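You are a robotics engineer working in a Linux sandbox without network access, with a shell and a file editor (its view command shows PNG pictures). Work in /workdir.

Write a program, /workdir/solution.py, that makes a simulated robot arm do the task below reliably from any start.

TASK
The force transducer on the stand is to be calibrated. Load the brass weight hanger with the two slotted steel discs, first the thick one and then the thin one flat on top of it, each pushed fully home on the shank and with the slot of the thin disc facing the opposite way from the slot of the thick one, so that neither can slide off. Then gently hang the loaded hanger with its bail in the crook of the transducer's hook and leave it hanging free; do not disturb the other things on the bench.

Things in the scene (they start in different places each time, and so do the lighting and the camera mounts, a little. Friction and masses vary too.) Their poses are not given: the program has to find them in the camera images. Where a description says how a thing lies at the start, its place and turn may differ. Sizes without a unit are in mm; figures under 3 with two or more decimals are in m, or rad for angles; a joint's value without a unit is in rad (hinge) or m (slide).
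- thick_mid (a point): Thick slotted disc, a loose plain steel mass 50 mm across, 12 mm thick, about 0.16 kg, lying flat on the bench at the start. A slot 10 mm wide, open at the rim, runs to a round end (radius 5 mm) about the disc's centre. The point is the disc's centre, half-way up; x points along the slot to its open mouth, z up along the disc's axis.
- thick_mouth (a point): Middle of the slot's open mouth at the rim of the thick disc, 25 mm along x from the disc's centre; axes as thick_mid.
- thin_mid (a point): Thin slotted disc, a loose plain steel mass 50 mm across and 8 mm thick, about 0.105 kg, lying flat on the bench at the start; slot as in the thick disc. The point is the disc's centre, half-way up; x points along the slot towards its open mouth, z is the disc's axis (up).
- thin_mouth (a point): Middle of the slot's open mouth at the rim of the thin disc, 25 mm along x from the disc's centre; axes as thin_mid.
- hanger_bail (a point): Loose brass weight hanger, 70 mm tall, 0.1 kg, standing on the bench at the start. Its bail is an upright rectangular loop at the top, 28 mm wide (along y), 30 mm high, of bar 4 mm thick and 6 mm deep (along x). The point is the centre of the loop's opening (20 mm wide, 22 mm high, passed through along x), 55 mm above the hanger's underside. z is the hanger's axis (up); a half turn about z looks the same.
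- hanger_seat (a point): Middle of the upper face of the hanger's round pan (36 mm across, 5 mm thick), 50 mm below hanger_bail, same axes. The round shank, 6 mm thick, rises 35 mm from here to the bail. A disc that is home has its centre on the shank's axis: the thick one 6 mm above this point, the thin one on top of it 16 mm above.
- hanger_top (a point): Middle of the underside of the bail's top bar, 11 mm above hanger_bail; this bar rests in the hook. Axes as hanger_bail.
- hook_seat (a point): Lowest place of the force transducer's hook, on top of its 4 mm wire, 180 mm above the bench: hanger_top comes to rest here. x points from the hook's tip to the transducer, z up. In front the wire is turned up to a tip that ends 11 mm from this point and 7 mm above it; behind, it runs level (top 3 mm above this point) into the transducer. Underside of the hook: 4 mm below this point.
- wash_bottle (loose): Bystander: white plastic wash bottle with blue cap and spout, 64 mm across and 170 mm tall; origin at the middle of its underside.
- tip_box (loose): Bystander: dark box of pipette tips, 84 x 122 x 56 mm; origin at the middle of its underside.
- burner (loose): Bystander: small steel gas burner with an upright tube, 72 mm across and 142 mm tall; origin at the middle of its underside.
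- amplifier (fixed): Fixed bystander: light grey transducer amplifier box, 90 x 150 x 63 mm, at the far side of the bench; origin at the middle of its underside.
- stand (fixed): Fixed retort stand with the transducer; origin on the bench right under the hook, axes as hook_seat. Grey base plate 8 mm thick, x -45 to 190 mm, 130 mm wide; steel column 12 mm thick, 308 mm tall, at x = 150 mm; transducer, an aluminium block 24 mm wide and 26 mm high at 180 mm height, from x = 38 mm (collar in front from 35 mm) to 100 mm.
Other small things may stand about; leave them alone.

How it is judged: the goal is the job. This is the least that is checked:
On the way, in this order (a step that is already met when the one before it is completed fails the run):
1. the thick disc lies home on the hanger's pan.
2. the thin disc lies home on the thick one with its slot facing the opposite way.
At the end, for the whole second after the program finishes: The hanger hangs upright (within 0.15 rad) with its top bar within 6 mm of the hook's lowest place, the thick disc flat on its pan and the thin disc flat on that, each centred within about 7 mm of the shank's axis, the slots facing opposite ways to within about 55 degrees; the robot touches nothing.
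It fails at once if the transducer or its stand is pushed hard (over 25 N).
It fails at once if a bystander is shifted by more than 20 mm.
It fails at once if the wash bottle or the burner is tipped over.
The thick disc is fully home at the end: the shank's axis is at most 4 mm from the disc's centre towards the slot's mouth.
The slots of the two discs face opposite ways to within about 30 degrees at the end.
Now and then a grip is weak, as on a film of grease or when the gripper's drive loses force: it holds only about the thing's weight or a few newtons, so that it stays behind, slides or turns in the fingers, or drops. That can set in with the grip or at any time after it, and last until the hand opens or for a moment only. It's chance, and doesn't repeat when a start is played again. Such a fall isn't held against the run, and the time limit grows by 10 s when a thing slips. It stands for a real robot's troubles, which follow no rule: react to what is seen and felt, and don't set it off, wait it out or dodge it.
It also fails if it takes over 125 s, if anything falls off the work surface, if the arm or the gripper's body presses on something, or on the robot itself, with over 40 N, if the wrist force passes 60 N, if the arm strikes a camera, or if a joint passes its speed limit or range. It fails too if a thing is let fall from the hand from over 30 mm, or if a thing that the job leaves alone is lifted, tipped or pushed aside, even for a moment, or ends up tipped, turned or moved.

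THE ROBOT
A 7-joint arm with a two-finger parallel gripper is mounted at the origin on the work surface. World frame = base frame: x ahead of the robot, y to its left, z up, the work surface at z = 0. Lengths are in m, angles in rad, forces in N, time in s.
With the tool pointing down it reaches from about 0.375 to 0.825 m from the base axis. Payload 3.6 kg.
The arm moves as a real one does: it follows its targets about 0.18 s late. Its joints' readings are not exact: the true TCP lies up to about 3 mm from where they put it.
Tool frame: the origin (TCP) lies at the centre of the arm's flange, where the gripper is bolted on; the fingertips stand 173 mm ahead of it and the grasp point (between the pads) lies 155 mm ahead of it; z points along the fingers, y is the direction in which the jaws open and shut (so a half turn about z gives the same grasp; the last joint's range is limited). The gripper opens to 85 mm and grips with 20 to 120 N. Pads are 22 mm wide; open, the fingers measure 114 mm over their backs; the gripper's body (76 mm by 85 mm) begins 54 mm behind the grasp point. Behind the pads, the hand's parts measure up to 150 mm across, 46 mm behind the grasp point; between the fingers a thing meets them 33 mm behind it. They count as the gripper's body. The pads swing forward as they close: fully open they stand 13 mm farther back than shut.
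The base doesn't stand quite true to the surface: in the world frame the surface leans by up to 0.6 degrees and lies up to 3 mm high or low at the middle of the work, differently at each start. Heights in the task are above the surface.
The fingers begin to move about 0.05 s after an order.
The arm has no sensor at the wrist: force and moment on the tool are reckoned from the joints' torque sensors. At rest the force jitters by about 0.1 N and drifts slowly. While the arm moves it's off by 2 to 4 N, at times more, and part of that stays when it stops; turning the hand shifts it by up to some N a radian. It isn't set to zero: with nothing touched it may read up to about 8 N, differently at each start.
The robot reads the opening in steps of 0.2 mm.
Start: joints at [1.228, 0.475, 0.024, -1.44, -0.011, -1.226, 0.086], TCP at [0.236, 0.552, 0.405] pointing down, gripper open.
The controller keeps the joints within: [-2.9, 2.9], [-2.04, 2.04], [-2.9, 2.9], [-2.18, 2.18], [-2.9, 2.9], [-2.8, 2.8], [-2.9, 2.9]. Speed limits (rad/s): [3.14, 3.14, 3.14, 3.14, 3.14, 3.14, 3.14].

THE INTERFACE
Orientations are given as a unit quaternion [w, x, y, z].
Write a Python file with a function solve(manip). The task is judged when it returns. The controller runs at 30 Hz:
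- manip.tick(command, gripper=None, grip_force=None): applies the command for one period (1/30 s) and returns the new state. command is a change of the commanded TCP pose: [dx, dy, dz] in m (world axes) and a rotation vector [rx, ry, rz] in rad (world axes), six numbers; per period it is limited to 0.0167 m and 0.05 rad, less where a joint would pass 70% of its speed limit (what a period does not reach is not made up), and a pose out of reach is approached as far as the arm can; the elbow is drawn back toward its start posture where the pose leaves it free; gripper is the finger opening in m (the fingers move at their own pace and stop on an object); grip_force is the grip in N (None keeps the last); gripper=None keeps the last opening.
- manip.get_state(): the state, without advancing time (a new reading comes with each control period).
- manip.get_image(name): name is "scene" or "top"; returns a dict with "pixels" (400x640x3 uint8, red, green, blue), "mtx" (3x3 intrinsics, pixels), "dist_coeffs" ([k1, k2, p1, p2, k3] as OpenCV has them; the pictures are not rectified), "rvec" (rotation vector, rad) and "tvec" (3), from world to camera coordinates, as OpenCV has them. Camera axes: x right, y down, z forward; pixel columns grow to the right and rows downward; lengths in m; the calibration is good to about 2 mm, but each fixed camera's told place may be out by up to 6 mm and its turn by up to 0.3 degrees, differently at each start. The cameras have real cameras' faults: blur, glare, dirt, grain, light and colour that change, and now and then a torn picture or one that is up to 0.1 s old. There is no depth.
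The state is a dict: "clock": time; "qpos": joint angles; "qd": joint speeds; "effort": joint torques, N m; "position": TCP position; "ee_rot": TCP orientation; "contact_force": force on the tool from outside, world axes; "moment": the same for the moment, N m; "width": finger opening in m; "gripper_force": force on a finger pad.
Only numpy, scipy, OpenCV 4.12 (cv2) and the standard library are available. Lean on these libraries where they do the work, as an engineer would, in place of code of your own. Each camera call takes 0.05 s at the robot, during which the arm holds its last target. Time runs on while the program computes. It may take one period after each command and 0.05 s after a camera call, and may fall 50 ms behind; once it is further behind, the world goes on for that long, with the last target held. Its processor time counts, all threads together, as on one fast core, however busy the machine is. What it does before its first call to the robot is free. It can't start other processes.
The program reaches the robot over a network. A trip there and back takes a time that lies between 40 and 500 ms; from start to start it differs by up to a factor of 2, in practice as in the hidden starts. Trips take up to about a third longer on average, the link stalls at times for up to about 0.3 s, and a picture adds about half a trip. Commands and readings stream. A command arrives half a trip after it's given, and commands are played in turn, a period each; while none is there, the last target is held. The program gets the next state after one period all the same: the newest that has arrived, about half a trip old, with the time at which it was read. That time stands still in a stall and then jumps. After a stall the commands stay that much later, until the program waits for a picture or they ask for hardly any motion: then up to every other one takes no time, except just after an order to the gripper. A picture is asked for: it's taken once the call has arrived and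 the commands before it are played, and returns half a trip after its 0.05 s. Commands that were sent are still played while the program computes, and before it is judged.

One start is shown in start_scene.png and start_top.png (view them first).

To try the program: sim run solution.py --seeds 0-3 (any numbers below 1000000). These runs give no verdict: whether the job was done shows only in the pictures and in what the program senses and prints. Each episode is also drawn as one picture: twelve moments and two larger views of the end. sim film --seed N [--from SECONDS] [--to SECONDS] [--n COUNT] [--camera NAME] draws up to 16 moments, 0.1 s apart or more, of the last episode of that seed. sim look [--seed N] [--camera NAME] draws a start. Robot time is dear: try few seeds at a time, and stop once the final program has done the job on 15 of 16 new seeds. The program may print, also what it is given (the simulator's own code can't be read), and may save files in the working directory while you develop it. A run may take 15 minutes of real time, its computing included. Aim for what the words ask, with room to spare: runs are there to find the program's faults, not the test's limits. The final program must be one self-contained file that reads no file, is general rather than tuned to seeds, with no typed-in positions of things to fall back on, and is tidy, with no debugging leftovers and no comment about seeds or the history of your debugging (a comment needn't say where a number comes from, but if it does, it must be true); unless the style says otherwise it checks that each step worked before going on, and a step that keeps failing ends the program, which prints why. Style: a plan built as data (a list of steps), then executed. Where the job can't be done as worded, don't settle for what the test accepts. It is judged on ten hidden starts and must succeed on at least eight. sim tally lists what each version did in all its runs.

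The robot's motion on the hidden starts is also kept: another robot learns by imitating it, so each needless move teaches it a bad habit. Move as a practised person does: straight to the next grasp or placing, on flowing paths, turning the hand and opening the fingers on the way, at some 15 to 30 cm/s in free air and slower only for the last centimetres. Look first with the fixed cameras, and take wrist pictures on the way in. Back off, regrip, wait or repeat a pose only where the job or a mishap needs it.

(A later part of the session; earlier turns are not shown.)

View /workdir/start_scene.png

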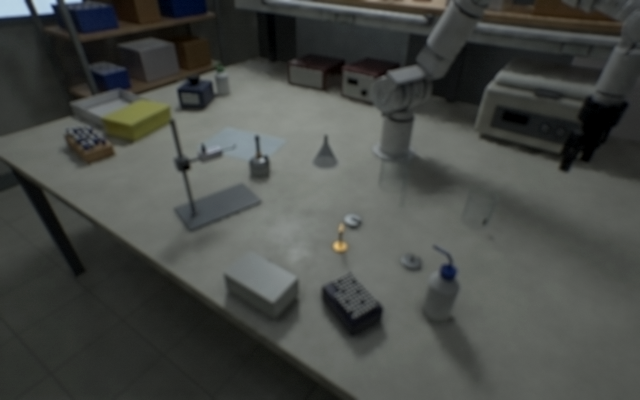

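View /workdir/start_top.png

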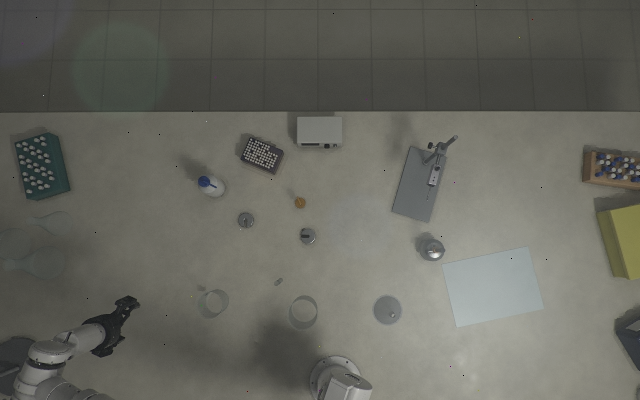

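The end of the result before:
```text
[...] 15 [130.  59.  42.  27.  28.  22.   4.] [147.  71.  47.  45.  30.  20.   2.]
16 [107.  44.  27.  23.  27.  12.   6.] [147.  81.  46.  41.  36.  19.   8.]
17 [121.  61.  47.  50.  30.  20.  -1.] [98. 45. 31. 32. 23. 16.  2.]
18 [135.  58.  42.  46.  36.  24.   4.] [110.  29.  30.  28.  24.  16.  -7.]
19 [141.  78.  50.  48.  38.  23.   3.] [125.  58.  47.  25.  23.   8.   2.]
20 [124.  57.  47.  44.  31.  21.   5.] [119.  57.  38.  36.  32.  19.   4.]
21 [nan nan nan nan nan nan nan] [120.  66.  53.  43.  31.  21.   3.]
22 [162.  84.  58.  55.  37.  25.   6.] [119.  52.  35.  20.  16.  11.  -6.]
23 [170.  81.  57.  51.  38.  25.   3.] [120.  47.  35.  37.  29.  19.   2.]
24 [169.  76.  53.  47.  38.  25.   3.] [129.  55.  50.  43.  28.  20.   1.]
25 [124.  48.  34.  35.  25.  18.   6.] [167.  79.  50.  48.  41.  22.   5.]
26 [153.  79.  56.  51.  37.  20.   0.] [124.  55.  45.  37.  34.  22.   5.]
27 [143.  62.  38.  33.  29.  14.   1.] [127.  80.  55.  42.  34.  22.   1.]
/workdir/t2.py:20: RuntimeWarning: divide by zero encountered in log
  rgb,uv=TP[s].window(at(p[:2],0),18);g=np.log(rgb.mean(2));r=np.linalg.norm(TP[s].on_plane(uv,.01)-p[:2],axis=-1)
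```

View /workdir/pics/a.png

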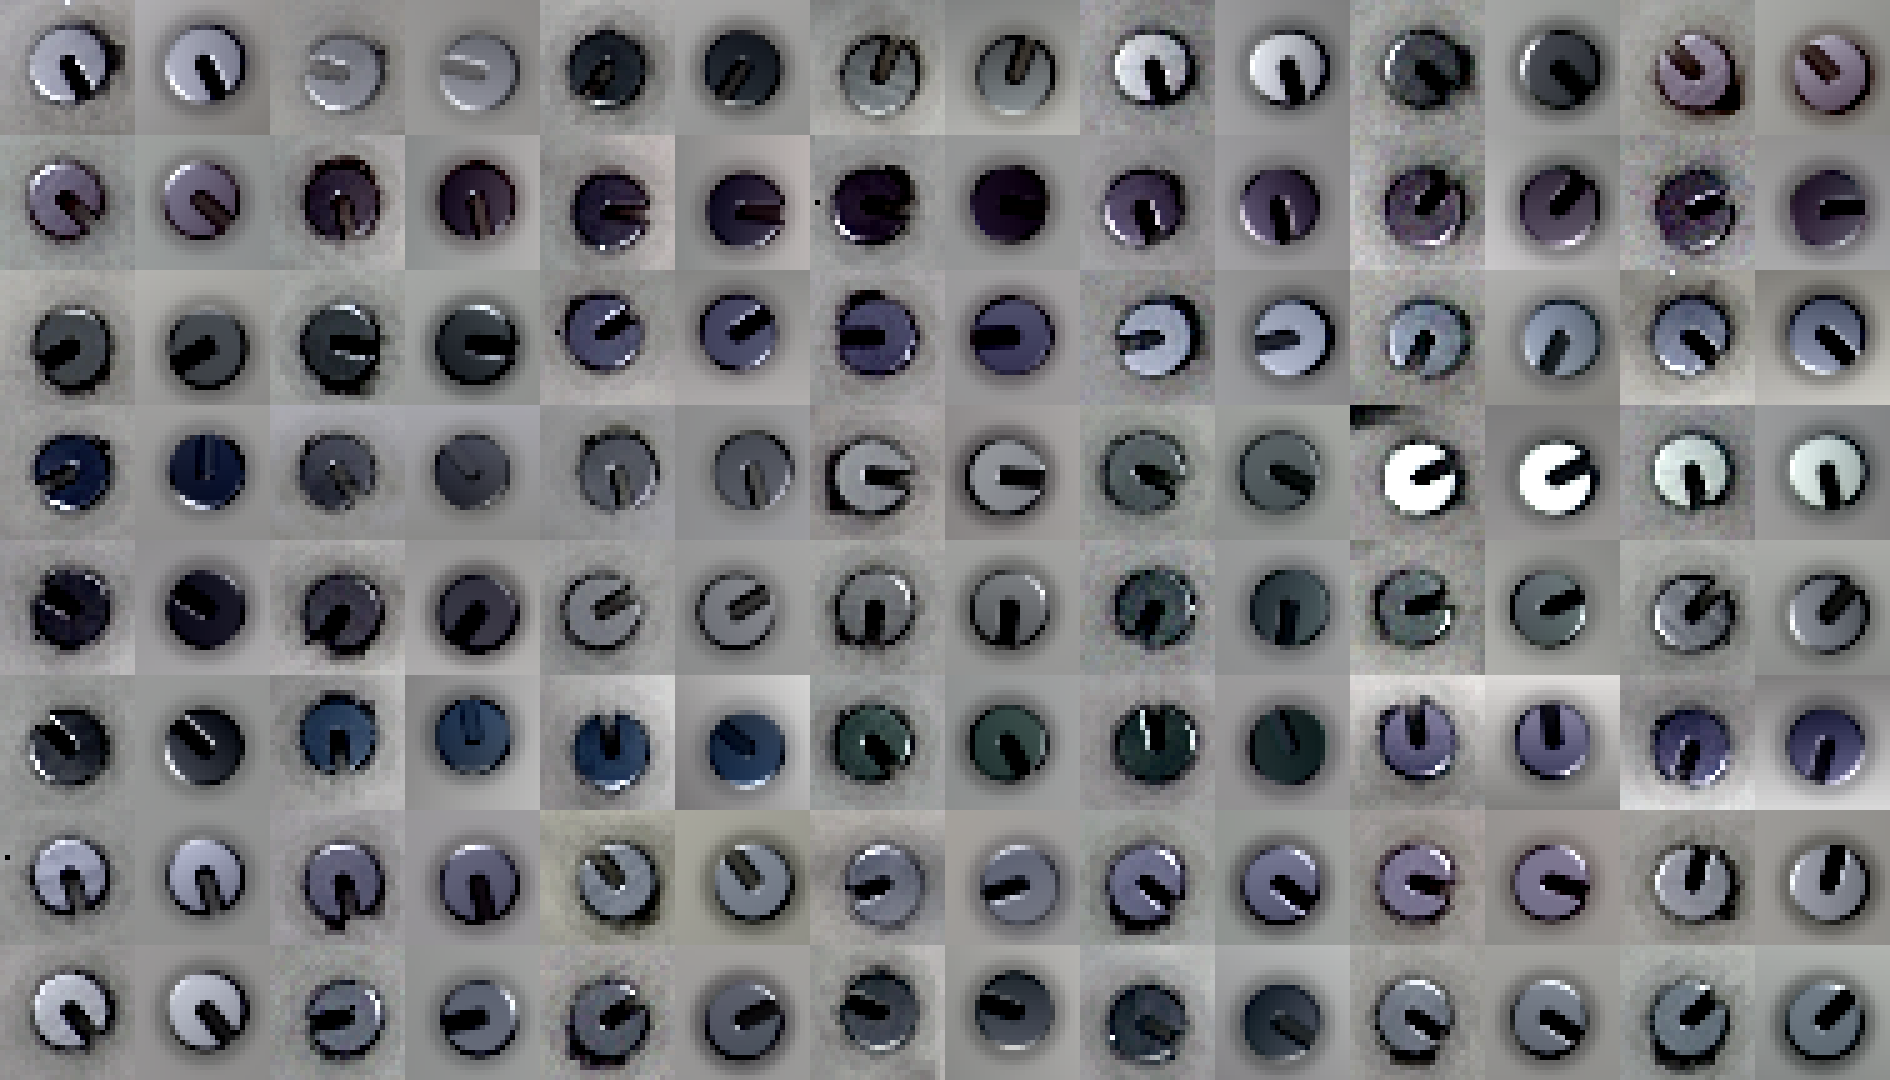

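```bash
cd /workdir; python3 - <<'E'
s=open('vis.py').read()
s=s[:s.index('def disc_outline')]+'''
def disc_outline(xy, centre, slot):
    w = ((xy[..., 0] - centre[0]) + 1j * (xy[..., 1] - centre[1])) * np.exp(-1j * slot)
    s = np.minimum(w.real, 0) + 1j * w.imag
    return np.abs(w) - DISC_R, SLOT_R - np.abs(s), np.angle(w), np.angle(s)

def band(d, width):
    return np.exp(-0.5 * (d / width) ** 2)

CH=[0.0005,0.0013,0.0015,0.0003]
def fit_disc(top, xy, height=0.01):
    rgb, uv = top.window(at(xy, height), 12)
    data = np.log(rgb + 10)
    upper, lower = top.on_plane(uv, height), top.on_plane(uv, 0.0)
    flat = ramps(uv)

    def unevenness(slot):
        rim, cut = disc_outline(upper, xy, slot)[:2]
        face = (rim < -0.004) & (cut < -0.002)
        return np.sum(np.abs(regress(flat, data, face)[0])**1.5) / face.sum()

    def draw(p):
        rim, cut, around, across = disc_outline(upper, p[:2], p[2])
        rim_foot, cut_foot = disc_outline(lower, p[:2], p[2])[:2]
        whole, solid = soft(rim, CH[2]), soft(cut, CH[2])
        rim_edge, cut_edge = band(rim + CH[0], CH[1]) * solid, band(cut + CH[3], CH[1]) * whole
        return (flat + [whole * solid * f for f in flat]
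                + [soft(rim - 0.009, 0.004), soft(rim - 0.003, 0.002), whole, whole * (1 - solid) * rim / DISC_R,
                   soft(np.minimum(rim, rim_foot), CH[2]) - whole,
                   whole * (soft(np.minimum(cut, cut_foot), CH[2]) - solid),
                   rim_edge, cut_edge, cut_edge * np.sin(across), cut_edge * np.cos(across)]
                + [rim_edge * f(k * around) for k in (1, 2, 3) for f in (np.cos, np.sin)])

    slot = min(np.arange(0, 2 * np.pi, 0.1), key=unevenness)
    p, shades, model = fit_layers(draw, data, [*xy, slot], [0.001, 0.001, 0.05])
    return p, data, model
'''
open('vis.py','w').write(s)
s=open('t2.py').read()
s=s.replace("([.0005,.0013,.0015],[.0005,.001,.0015],[.0005,.001,.001],[.001,.001,.001],[.0,.001,.001],[.0005,.0008,.001],[.0005,.0012,.0012])","([.0005,.0013,.0015,.0003],[.001,.0013,.0015,.0003],[.0,.0013,.0015,.0003],[.0005,.001,.0015,.0003],[.0005,.0013,.001,.0003],[.0005,.0013,.0015,.0008],[.0005,.0013,.0015,-.0003],[.0005,.0013,.0015,.0003])")
s=s[:s.index('for s in range(28):\n  out')]
open('t2.py','w').write(s)
E
python3 t2.py
cat > exp1.py <<'E'
import numpy as np,pickle
from scipy.spatial.transform import Rotation as Ro
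def down(yaw): return Ro.from_euler('z',yaw)*Ro.from_euler('x',np.pi)
def solve(m):
    s=m.get_state();P=s['position'].copy();R=Ro.from_quat(s['ee_rot'],scalar_first=True)
    log=[];pics=[]
    def tick(p,r,g=None):
        nonlocal P,R
        s=m.tick(np.r_[p-P,(r*R.inv()).as_rotvec()],g);P=p.copy();R=r
        log.append((P,R.as_quat(),s));return s
    def go(p,yaw,T,g=None,hold=15):
        p0,r0=P.copy(),R;dr=(down(yaw)*r0.inv()).as_rotvec();n=int(T*30)
        for i in range(1,n+1):
            u=i/n;u=u**3*(10-15*u+6*u*u);tick(p0+u*(np.array(p)-p0),Ro.from_rotvec(u*dr)*r0,g)
        for i in range(hold):s=tick(P,R)
        s=m.get_state()
        print(round(s['clock'],2),((s['position']-P)*1000).round(2),((Ro.from_quat(s['ee_rot'],scalar_first=True)*R.inv()).as_rotvec()*1000).round(1),s['contact_force'].round(1),s['qpos'].round(2),s['width'])
    def pic(): pics.append((m.get_state(),m.get_image('scene'),m.get_image('top')))
    pic()
    go([.48,.30,.33],.4,2.5);pic()
    go([.48,.30,.20],.4,1.2,.05);pic()
    f0=m.get_state()['contact_force'][2]
    for i in range(200):
        s=tick(P-[0,0,.0003],R)
        if s['contact_force'][2]-f0>8:break
    for i in range(25):tick(P,R)
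    for l in log[-60::2]:print('  ',round(l[2]['clock'],3),(l[0][2]*1000).round(1),(l[2]['position']*1000).round(2),l[2]['contact_force'].round(1),l[2]['width'])
    go([.48,.30,.20],.4+1.57,1.5);pic()
    go([.48,.30,.28],.4+.8,1.5);pic()
    go([.52,.0,.28],.4,2);go([.52,.0,.185],.4,1);pic()
    go([.52,.0,.225],0,1,.028);pic()
    go([.55,-.14,.335],0,1.5);pic()
    pickle.dump((log,pics),open('data/e1.pkl','wb'))
E
sim run exp1.py --seeds 1; ls pics
```

View /workdir/pics/a.png

```text
[0.0005, 0.0013, 0.0015, 0.0003] 0.03076982845122376 [0. 0. 0.] [0. 0. 0.] 0.026508505855287825
[0.001, 0.0013, 0.0015, 0.0003] 0.030564837456966646 [0.0003 0.0003 0.0158] [0.0006 0.0009 0.1011] 0.027086892298289707
[0.0, 0.0013, 0.0015, 0.0003] 0.031732259007033005 [0.0004 0.0003 0.0402] [0.0016 0.0009 0.2715] 0.026204334838049754
[0.0005, 0.001, 0.0015, 0.0003] 0.03144214891589882 [0.0004 0.0003 0.0456] [0.0023 0.001  0.2337] 0.025599956512451172
[0.0005, 0.0013, 0.001, 0.0003] 0.03085410073376819 [0.0001 0.0002 0.0487] [0.0003 0.0009 0.2572] 0.026154624564307078
[0.0005, 0.0013, 0.0015, 0.0008] 0.030944035312788228 [0.0001 0.0001 0.0421] [0.0004 0.0004 0.2702] 0.025501140526362827
[0.0005, 0.0013, 0.0015, -0.0003] 0.031019430197901043 [0.0001 0.0002 0.0678] [0.0004 0.0005 0.383 ] 0.02510979345866612
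[0.0005, 0.0013, 0.0015, 0.0003] 0.03076982845122376 [0. 0. 0.] [0. 0. 0.] 0.026699508939470564
seed 1: stopped at 12.87 s: the force at the wrist passed 60 N (12.87 s)
  peaks (forces smoothed over 0.04 s; joint_speed as a share of its limit): {'wrist_N': 60.29, 'joint_speed': 0.13}
  printed:
    3.79 [ 3.21 -1.62  2.47] [-2.1 -4.5 -4.6] [-2.2  0.  -3. ] [ 0.74  0.52 -0.16 -1.6   0.09 -1.03  0.16] 0.08543999999999999
    6.46 [ 3.31 -2.09  3.61] [-1.3 -4.9 -5.9] [-2.6 -1.6 -0.4] [ 0.69  0.67 -0.09 -1.72  0.07 -0.75  0.18] 0.050018
       10.317 174.2 [483.38 297.79 181.15] [-1.5 -2.6 -0.1] 0.050018
       10.383 173.6 [483.38 297.79 180.54] [-1.5 -2.6  0.4] 0.050018
       10.417 173.0 [483.38 297.79 180.25] [-1.2 -2.6  0.2] 0.050018
       10.5 172.4 [483.38 297.79 179.5 ] [-0.4 -1.1  1.2] 0.050018
       10.583 171.8 [483.38 297.79 178.75] [-0.9 -1.2 -0.1] 0.050018
       10.65 171.2 [483.38 297.79 178.15] [-0.9 -1.5 -0.2] 0.050018
       10.717 170.6 [483.38 297.79 177.55] [-1.1 -2.4 -0.3] 0.050018
       10.767 170.0 [483.38 297.79 177.1 ] [-1.  -2.8 -0.3] 0.050018
       10.85 169.4 [483.38 297.79 176.35] [-0.2 -1.6  0.1] 0.050018
       10.9 168.8 [483.38 297.79 175.9 ] [ 0.4 -2.   0.2] 0.050018
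       10.983 168.2 [483.38 297.79 175.15] [-0.6 -1.6 -0.3] 0.050018
       11.05 167.6 [483.38 297.79 174.54] [-0.  -1.  -0.7] 0.050018
       11.117 167.0 [483.38 297.79 173.94] [-0.7 -1.2 -1.5] 0.050018
       11.158 166.4 [483.38 297.79 173.57] [-0.5 -1.9 -1. ] 0.050018
       11.25 165.8 [483.38 297.79 172.75] [-1.6 -3.1 -1.1] 0.050018
       11.317 165.2 [483.38 297.79 172.15] [-1.  -3.1 -0.7] 0.050018
       11.358 164.6 [483.44 297.82 171.93] [-1.  -3.   3.8] 0.050018
       11.45 164.0 [483.45 297.83 171.82] [-4.  -4.3 12. ] 0.050018
       11.508 164.0 [483.46 297.87 171.77] [-5.1 -5.2 16.3] 0.050018
       11.575 164.0 [483.46 297.88 171.7 ] [-6.5 -5.7 21.9] 0.050018
       11.65 164.0 [483.45 297.9  171.64] [-8.3 -6.4 27.6] 0.050018
       11.717 164.0 [483.45 297.91 171.58] [-10.2  -7.3  32.6] 0.050018
       11.775 164.0 [483.46 297.93 171.53] [-11.6  -7.5  36.7] 0.050018
       11.842 164.0 [483.46 297.95 171.48] [-13.4  -9.1  41.8] 0.050018
       11.917 164.0 [483.45 297.95 171.45] [-14.2  -9.1  43.9] 0.050018
       11.983 164.0 [483.45 297.95 171.43] [-14.2  -9.6  45.2] 0.050018
       12.05 164.0 [483.45 297.96 171.43] [-14.6  -9.9  46.2] 0.050018
       12.117 164.0 [483.44 297.97 171.42] [-14.6  -9.9  46.8] 0.050018
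       12.167 164.0 [483.45 297.97 171.42] [-14.7 -10.   47. ] 0.050018
       12.242 164.0 [483.45 297.98 171.41] [-14.9 -10.   47.8] 0.050018
seed 1 drawn, picture: /workdir/pics/film_29_1.png
1 run
a.png
film_29_1.png
look_1.png
z0.png
z1.png
z2.png
z3.png
```

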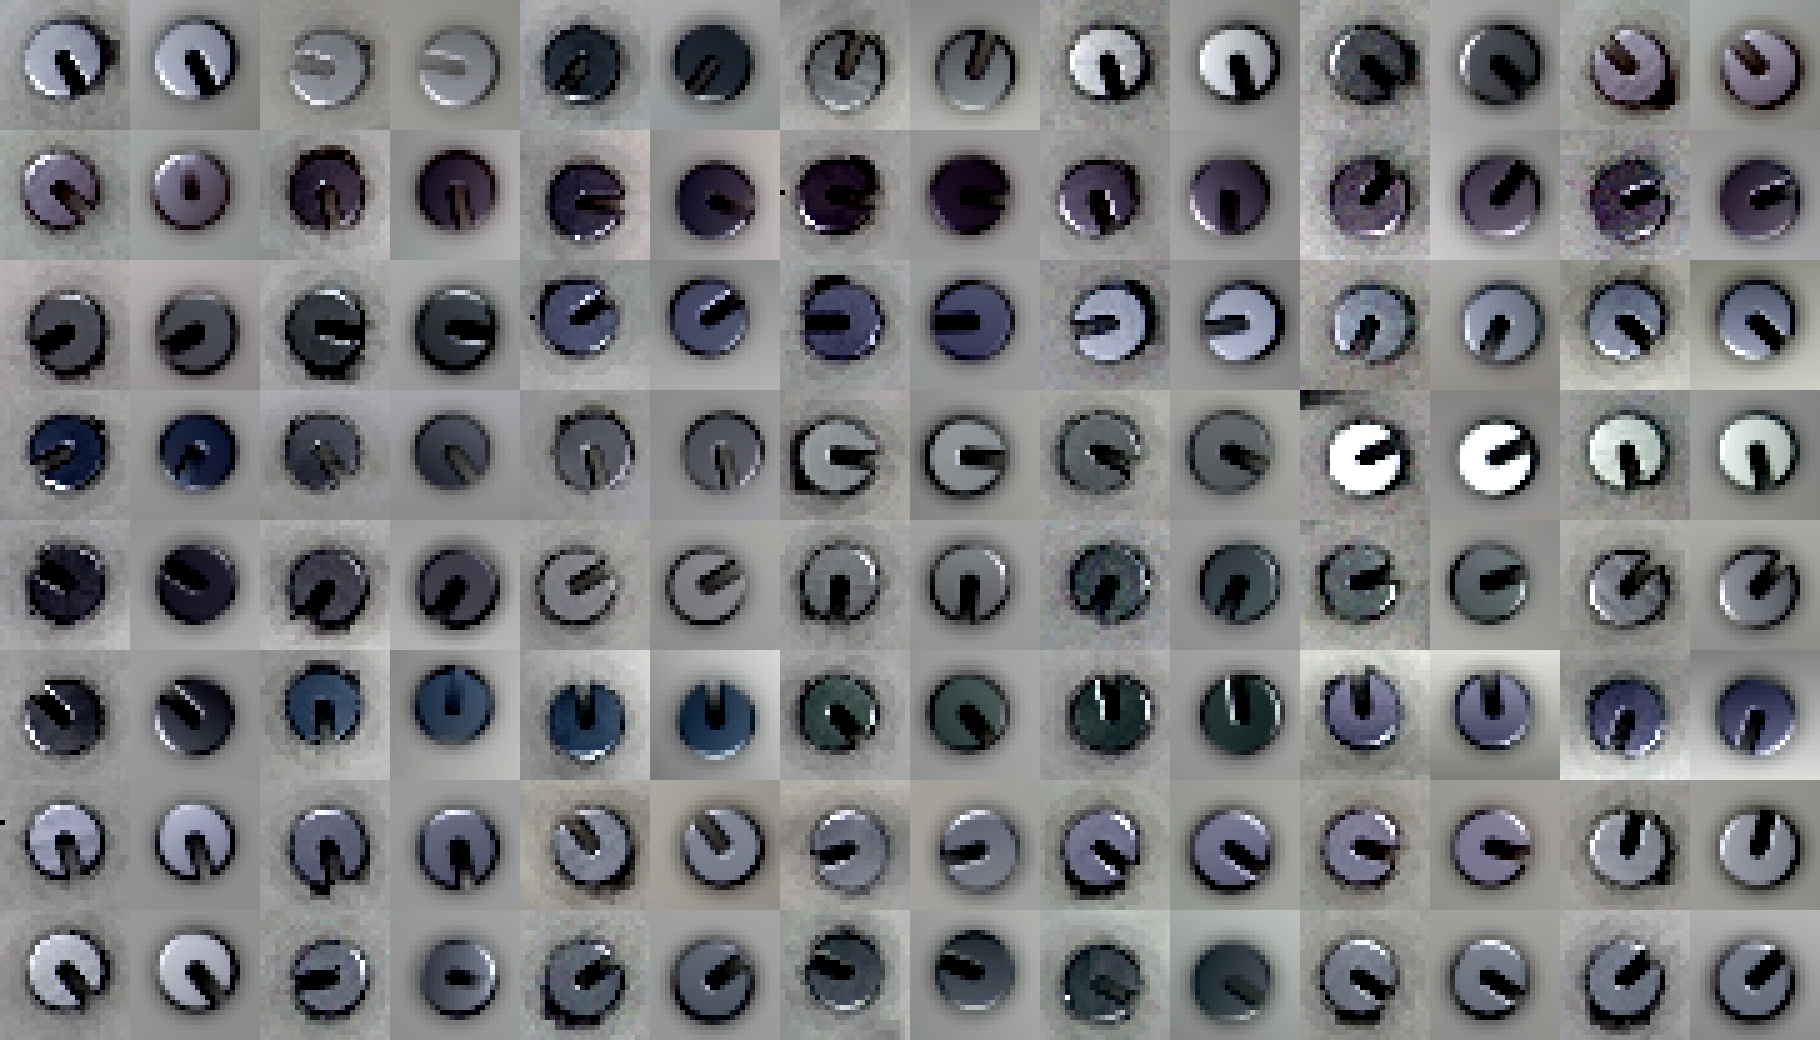

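```bash
cd /workdir; python3 - <<'E'
s=open('exp1.py').read()
s=s.replace("    pic()\n    go([.48,.30,.33]","    print(s['position']);pic();print(m.get_state()['position'])\n    for i in range(20):s=tick(P,R)\n    print(s['position']);P=s['position'].copy();R=Ro.from_quat(s['ee_rot'],scalar_first=True)\n    go([.48,.30,.33]")
s=s.replace("go([.48,.30,.20],.4,1.2,.05)","go([.48,.30,.18],.4,1.2,.05)")
s=s.replace("s=tick(P-[0,0,.0003],R)\n        if s['contact_force'][2]-f0>8:break","s=tick(P-[0,0,.0002],R)\n        if s['contact_force'][2]-f0>4:break\n    tick(np.r_[P[:2],s['position'][2]+.001],R)")
s=s.replace("log[-60::2]","log[-36:]")
open('exp1.py','w').write(s)
E
sim run exp1.py --seeds 1
cat > v.py <<'E'
from vis import *
import pickle
log,pics=pickle.load(open('data/e1.pkl','rb'))
T=[]
for s,a,b in pics:
  for f in(a,b):
    ph=Photo([f]);u,v=ph.project(s['position']-[0,0,.1])
    q=cv2.getRectSubPix(f['pixels'],(79,79),(round(u),round(v)))[...,::-1]
    T.append(cv2.resize((255*(q/255)**.6).astype(np.uint8),None,fx=6,fy=6,interpolation=cv2.INTER_CUBIC))
cv2.imwrite('pics/a.png',np.vstack([np.hstack(T[i:i+4]) for i in range(0,16,4)]))
E
python3 v.py
```

View /workdir/pics/a.png

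View /workdir/pics/film_29_1.png

```text
seed 1: ran (28.96 s)
  peaks (forces smoothed over 0.04 s; joint_speed as a share of its limit): {'wrist_N': 25.11, 'joint_speed': 0.4}
  printed:
    [0.23236755 0.5539529  0.40205661]
    [0.23227681 0.55402661 0.40210055]
    [0.23228123 0.55402569 0.40210146]
    4.47 [ 3.33 -1.68  2.4 ] [-2.2 -4.5 -4.8] [-4.1 -2.2 -2. ] [ 0.74  0.52 -0.16 -1.6   0.09 -1.03  0.16] 0.08543999999999999
    7.11 [ 3.46 -2.19  3.86] [-1.5 -5.2 -5.7] [-2.  -3.  -0.3] [ 0.69  0.7  -0.08 -1.73  0.08 -0.71  0.17] 0.050018
       10.05 168.0 [483.47 297.72 173.45] [-2.6 -2.4  0.2] 0.050018
       10.083 167.8 [483.47 297.72 173.26] [-2.2 -2.7  0.3] 0.050018
       10.1 167.6 [483.47 297.72 173.16] [-2.7 -2.6  0. ] 0.050018
       10.125 167.4 [483.47 297.72 173.01] [-2.7 -2.6  0.7] 0.050018
       10.183 167.2 [483.47 297.72 172.66] [-1.1 -2.5  0.6] 0.050018
       10.217 167.0 [483.47 297.72 172.46] [-1.  -3.1 -0.5] 0.050018
       10.25 166.8 [483.47 297.72 172.26] [-1.7 -3.  -0.5] 0.050018
       10.283 166.6 [483.47 297.72 172.06] [-1.5 -3.  -0. ] 0.050018
       10.317 166.4 [483.51 297.74 171.97] [-2.4 -2.8  3.6] 0.050018
       10.35 166.2 [483.53 297.76 171.94] [-3.3 -3.5  5.5] 0.050018
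       10.383 172.9 [483.53 297.76 171.91] [-3.7 -3.7  7.2] 0.050018
       10.417 172.9 [483.54 297.77 171.87] [-4.1 -3.7  9.8] 0.050018
       10.417 172.9 [483.54 297.77 171.87] [-4.1 -3.7  9.8] 0.050018
       10.45 172.9 [483.52 297.76 171.85] [-4.4 -3.7 11.8] 0.050018
       10.5 172.9 [483.52 297.77 171.82] [-5.1 -3.8 14.5] 0.050018
       10.55 172.9 [483.53 297.77 171.79] [-5.8 -4.  16.8] 0.050018
       10.583 172.9 [483.52 297.78 171.77] [-6.3 -4.3 18.4] 0.050018
       10.617 172.9 [483.53 297.79 171.75] [-6.5 -4.4 20. ] 0.050018
       10.65 172.9 [483.53 297.79 171.73] [-7.3 -4.7 21.9] 0.050018
       10.683 172.9 [483.53 297.79 171.71] [-7.9 -5.2 23.4] 0.050018
       10.717 172.9 [483.53 297.81 171.7 ] [-8.2 -5.3 24.2] 0.050018
       10.733 172.9 [483.53 297.81 171.7 ] [-8.2 -5.3 24.7] 0.050018
       10.767 172.9 [483.53 297.82 171.7 ] [-8.1 -5.3 24.6] 0.050018
       10.817 172.9 [483.52 297.84 171.8 ] [-3.7 -3.1 16.2] 0.050018
       10.85 172.9 [483.51 297.84 171.85] [-1.9 -1.9 12.1] 0.050018
       10.883 172.9 [483.52 297.84 171.89] [-0.1 -1.7  9.3] 0.050018
       10.9 172.9 [483.52 297.84 171.9 ] [-0.4 -1.6  8.7] 0.050018
       10.933 172.9 [483.52 297.84 171.92] [-0.7 -1.8  6.9] 0.050018
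       10.983 172.9 [483.53 297.84 171.93] [-0.6 -1.5  5.8] 0.050018
       11.017 172.9 [483.54 297.85 171.94] [-0.4 -1.4  5.3] 0.050018
       11.05 172.9 [483.55 297.85 171.95] [-0.3 -1.3  4.9] 0.050018
       11.083 172.9 [483.56 297.85 171.96] [-0.5 -1.2  4.7] 0.050018
       11.117 172.9 [483.55 297.85 172.  ] [-0.4 -1.5  1.6] 0.050018
       11.15 172.9 [483.55 297.83 172.09] [-0.1 -2.1 -0.5] 0.050018
       11.158 172.9 [483.55 297.82 172.12] [-0.1 -1.9 -0.2] 0.050018
       11.192 172.9 [483.49 297.75 172.32] [-0.5 -2.1  0.4] 0.050018
    13.22 [ 3.47 -4.3   2.1 ] [   3.    -1.9 -173.4] [ 0.  -0.4  0.3] [ 0.45  0.62  0.25 -1.81 -0.21 -0.74 -0.98] 0.050018
    16.18 [ 3.48 -2.19  1.38] [   0.6   -4.4 -163.8] [-0.8 -2.8 -0.5] [ 0.66  0.55 -0.03 -1.68  0.02 -0.91 -0.42] 0.050018
    19.62 [ 3.31 -1.96  2.38] [  -2.4   -4.2 -166.4] [-2.8 -2.9 -0.4] [ 0.24  0.52 -0.21 -1.76  0.13 -0.87 -0.27] 0.050018
    21.11 [ 3.5  -1.54  3.92] [  -2.1   -5.3 -165.4] [-2.1 -3.8 -0.4] [ 0.18  0.64 -0.13 -1.84  0.12 -0.66 -0.26] 0.050018
    23.57 [ 2.63 -2.45  1.66] [  -4.7   -1.8 -164.4] [-3.1  0.3 -0.9] [ 0.23  0.6  -0.2  -1.81  0.16 -0.75  0.11] 0.027946
    26.49 [ 3.3  -1.81  2.04] [  -4.3   -2.9 -165.3] [-3.6 -2.1 -2. ] [-0.09  0.51 -0.12 -1.59  0.06 -1.04 -0.06] 0.027946
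seed 1 drawn, picture: /workdir/pics/film_30_1.png
1 run
```

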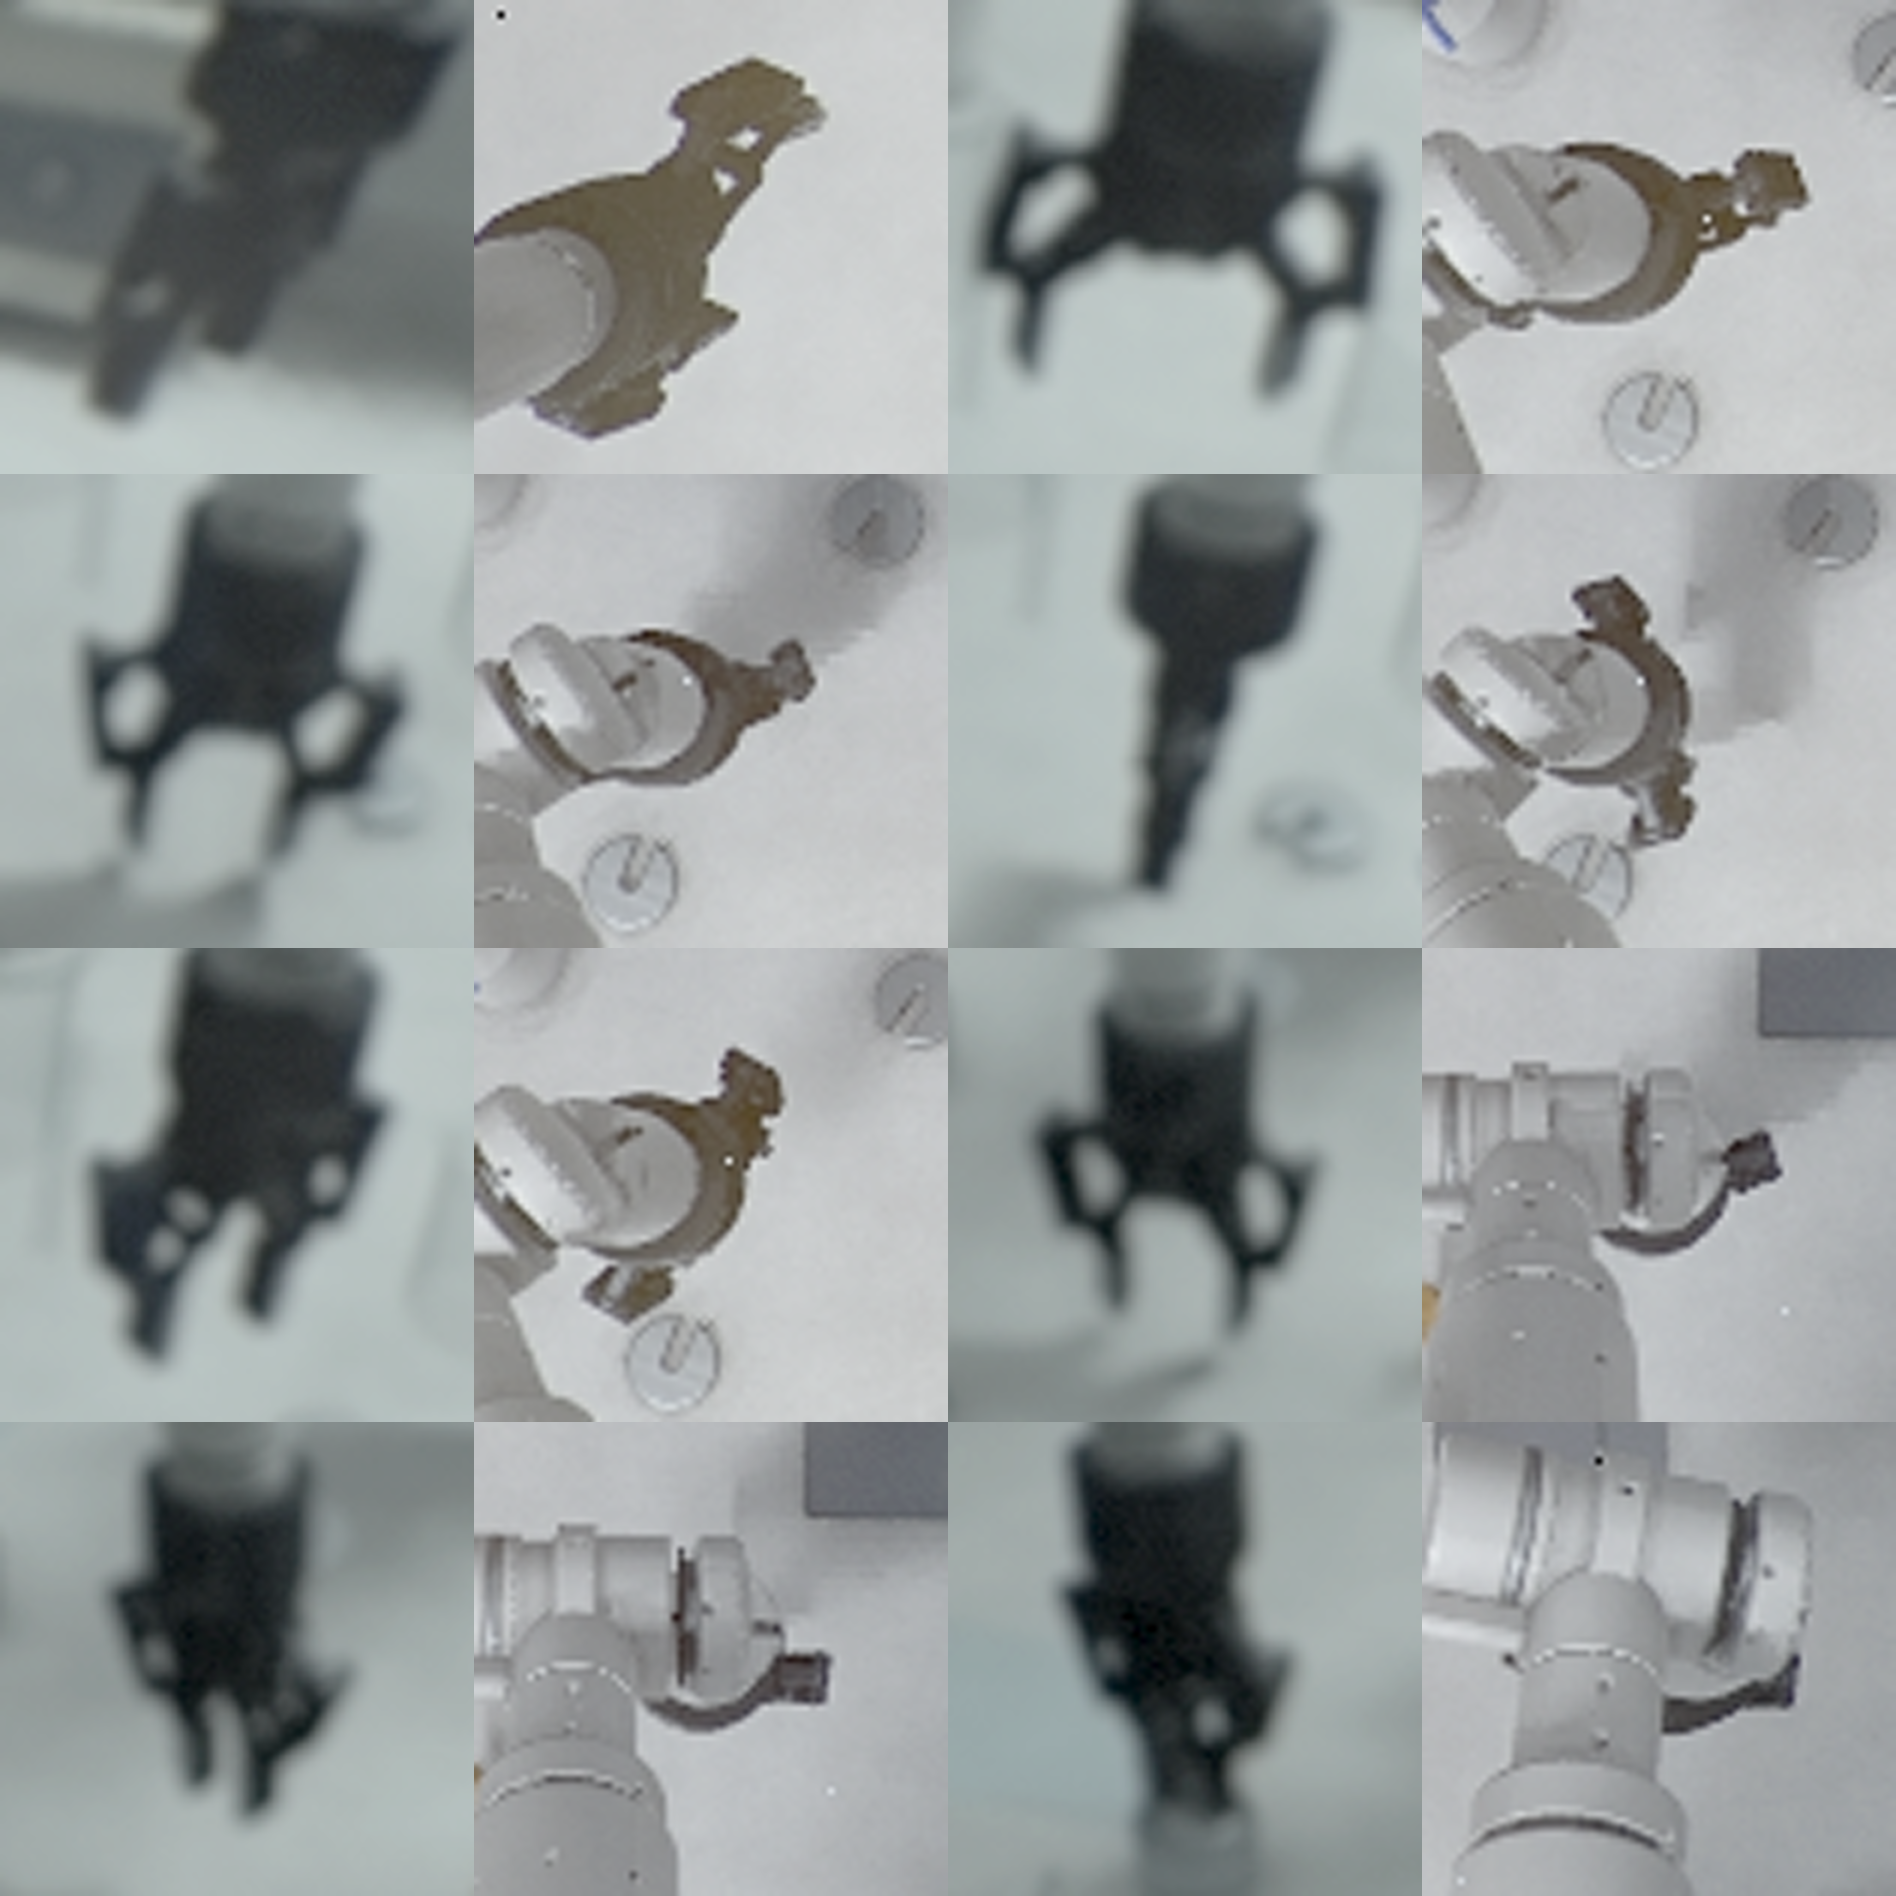

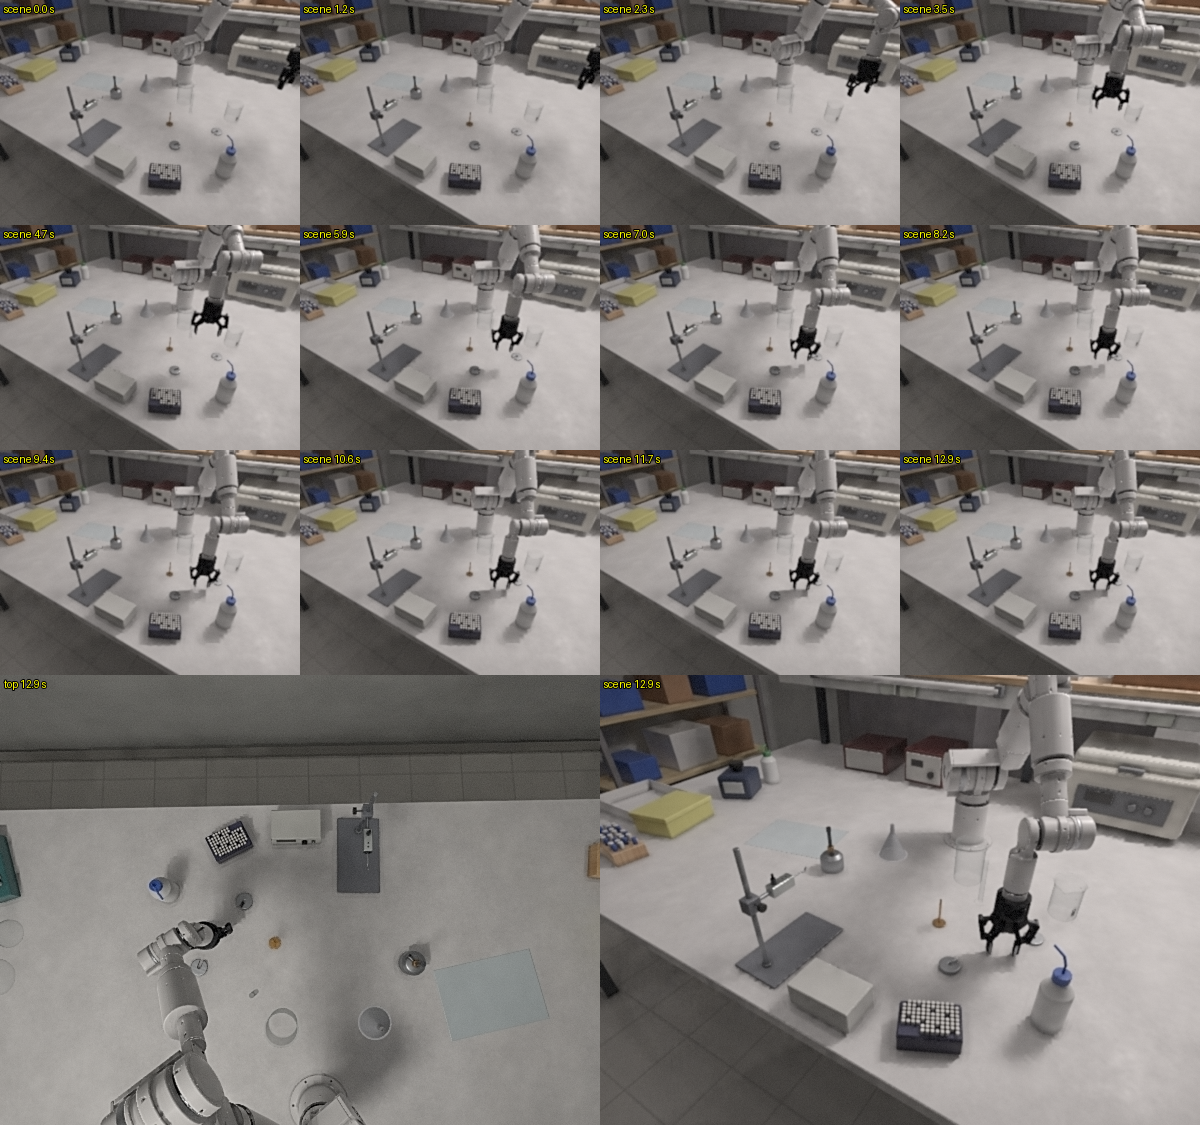

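```bash
cd /workdir; cat > kin.py <<'E'
import pickle,numpy as np
from scipy.spatial.transform import Rotation as Ro
from scipy.optimize import least_squares
np.set_printoptions(precision=5,suppress=True,linewidth=200)
S=[pickle.load(open(f'data/s{s}.pkl','rb'))['state'] for s in range(28)]
Q=np.array([s['qpos'] for s in S]);print(np.sort(Q,0)[[0,1,2,3,8,14,20,-4,-3,-2,-1]])
log,_=pickle.load(open('data/e1.pkl','rb'))
st=[l[2] for l in log[::3]]+S
q=np.array([s['qpos'] for s in st]);p=np.array([s['position'] for s in st]);R=Ro.from_quat([s['ee_rot'] for s in st],scalar_first=True)
import itertools
best=[]
for sg in itertools.product((1,-1),repeat=6):
  for last in 'zyz','zxz','zyx':
    r=Ro.identity(len(q))
    for a,s,k in zip('zyzy'+last,(1,)+sg,range(7)): r=r*Ro.from_euler(a,s*q[:,k])
    e=r.inv()*R;m=e.mean();best.append(((e*m.inv()).magnitude().std()+(e*m.inv()).magnitude().mean(),sg,last,m.as_rotvec()))
best.sort(key=lambda b:b[0]);print(best[:3])
_,sg,last,_=best[0]
r=Ro.identity(len(q));A=[r.as_matrix()]
for a,s,k in zip('zyzy'+last,(1,)+sg,range(7)): r=r*Ro.from_euler(a,s*q[:,k]);A.append(r.as_matrix())
A=np.concatenate(A,2).reshape(-1,24)
x=np.linalg.lstsq(A,p.ravel(),rcond=1e-4)[0];print(x.reshape(8,3),np.abs(A@x-p.ravel()).max())
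c=[2,8,14,20];x=np.linalg.lstsq(A[:,c],p.ravel())[0];print(x,np.abs(A[:,c]@x-p.ravel()).max())
for l in log[20:150:4]:print(l[2]['clock'],l[2]['qpos'])
E
python3 kin.py
```

```text
[[ 1.22391  0.47554  0.02638 -1.44383 -0.01152 -1.22695  0.08424]
 [ 1.22392  0.47555  0.02638 -1.44383 -0.01143 -1.22655  0.08425]
 [ 1.22394  0.47555  0.02639 -1.44383 -0.01143 -1.22649  0.08425]
 [ 1.22394  0.47555  0.02639 -1.44383 -0.01139 -1.22641  0.08425]
 [ 1.22395  0.47555  0.02643 -1.44379 -0.00823 -1.22467  0.08428]
 [ 1.22641  0.47555  0.02646 -1.44377 -0.00819 -1.22419  0.08455]
 [ 1.23124  0.47922  0.02652 -1.44043 -0.00817 -1.22398  0.08554]
 [ 1.23136  0.47925  0.02653 -1.44042 -0.00816 -1.22396  0.08569]
 [ 1.23139  0.47925  0.02653 -1.44042 -0.00816 -1.22396  0.08586]
 [ 1.23142  0.47926  0.02653 -1.44042 -0.00814 -1.22395  0.0859 ]
 [ 1.23148  0.47927  0.02653 -1.44041 -0.00814 -1.22395  0.08599]]
[(np.float64(3.396834765623595e-16), (1, 1, -1, 1, -1, 1), 'zyz', array([-0.     ,  0.     ,  3.14118])), (np.float64(0.012444062134629848), (-1, 1, 1, 1, 1, 1), 'zyz', array([-0.00703, -0.00786,  3.14117])), (np.float64(0.2250049255702309), (1, 1, -1, -1, -1, 1), 'zyz', array([-0.02035, -0.09239, -3.09193]))]
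[[-0.      -0.       0.12389]
 [ 0.       0.03543  0.12389]
 [-0.       0.03544  0.24435]
 [ 0.      -0.03036  0.24434]
 [ 0.      -0.03037  0.19798]
 [-0.      -0.02792  0.19798]
 [ 0.      -0.02792  0.07154]
 [ 0.       0.       0.07154]] 1.2212453270876722e-15
[3.61539 0.43289 0.41881 3.44821] 0.06710632905566469
1.4667 [ 1.23147  0.47925  0.02649 -1.44031 -0.00822 -1.22549  0.08599]
1.6333 [ 1.23147  0.47925  0.02648 -1.44031 -0.00822 -1.22549  0.08599]
1.7333 [ 1.23147  0.47925  0.02649 -1.44031 -0.00822 -1.2255   0.08599]
1.9 [ 1.23147  0.47925  0.02649 -1.44031 -0.00822 -1.2255   0.08599]
2.0333 [ 1.2314   0.47926  0.0263  -1.44032 -0.00819 -1.22549  0.08599]
2.1667 [ 1.22776  0.47846  0.02242 -1.44091 -0.00821 -1.22239  0.08694]
2.3 [ 1.21991  0.47372  0.01538 -1.45089 -0.00821 -1.2161   0.08933]
2.4333 [ 1.20745  0.46758  0.00454 -1.46707 -0.00314 -1.20622  0.09318]
2.5583 [ 1.19186  0.46159 -0.00863 -1.48544  0.00304 -1.19393  0.09768]
2.6917 [ 1.17029  0.45533 -0.02584 -1.50827  0.01117 -1.17748  0.1033 ]
2.8333 [ 1.13938  0.44968 -0.04851 -1.53522  0.02142 -1.1566   0.10985]
2.9583 [ 1.106    0.44684 -0.07039 -1.55839  0.03145 -1.13683  0.11542]
3.0917 [ 1.06492  0.44651 -0.0941  -1.57999  0.04269 -1.11584  0.12072]
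3.2333 [ 1.01663  0.44679 -0.11813 -1.59716  0.05464 -1.09527  0.12551]
3.3583 [ 0.97181  0.45286 -0.13689 -1.60678  0.06486 -1.07951  0.12924]
3.5 [ 0.92111  0.46414 -0.15428 -1.6115   0.07536 -1.06471  0.13335]
3.6167 [ 0.88113  0.4748  -0.16499 -1.61179  0.08268 -1.05504  0.13695]
3.7583 [ 0.83516  0.48798 -0.17347 -1.61176  0.08944 -1.04626  0.14175]
3.9 [ 0.79786  0.50154 -0.17754 -1.60637  0.09345 -1.04287  0.14689]
4.0333 [ 0.77611  0.51067 -0.17754 -1.60084  0.0948  -1.03801  0.15173]
4.1667 [ 0.76092  0.51554 -0.17552 -1.59784  0.09479 -1.03515  0.15627]
4.2917 [ 0.75195  0.51697 -0.16964 -1.59709  0.09309 -1.03356  0.16013]
4.4333 [ 0.74537  0.51696 -0.16226 -1.59708  0.08823 -1.0325   0.16405]
5.5083 [ 0.72771  0.51095 -0.13735 -1.60276  0.07249 -1.0304   0.17635]
5.65 [ 0.72766  0.51093 -0.13734 -1.6028   0.07248 -1.0304   0.17635]
5.7833 [ 0.7275   0.51087 -0.13712 -1.60285  0.07248 -1.03043  0.17647]
5.9083 [ 0.72587  0.51075 -0.13457 -1.60412  0.07093 -1.02865  0.1776 ]
6.05 [ 0.72266  0.51097 -0.12976 -1.61063  0.06918 -1.01765  0.17906]
6.15 [ 0.72004  0.51866 -0.12591 -1.62025  0.06875 -0.99907  0.17942]
6.3167 [ 0.71474  0.54879 -0.1182  -1.6472   0.06875 -0.9439   0.17942]
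6.45 [ 0.70975  0.58318 -0.11117 -1.67256  0.0702  -0.88469  0.17738]
6.575 [ 0.70478  0.61962 -0.10411 -1.69422  0.07292 -0.82714  0.1754 ]
6.7083 [ 0.69974  0.65569 -0.09695 -1.71158  0.07498 -0.77424  0.17395]
```

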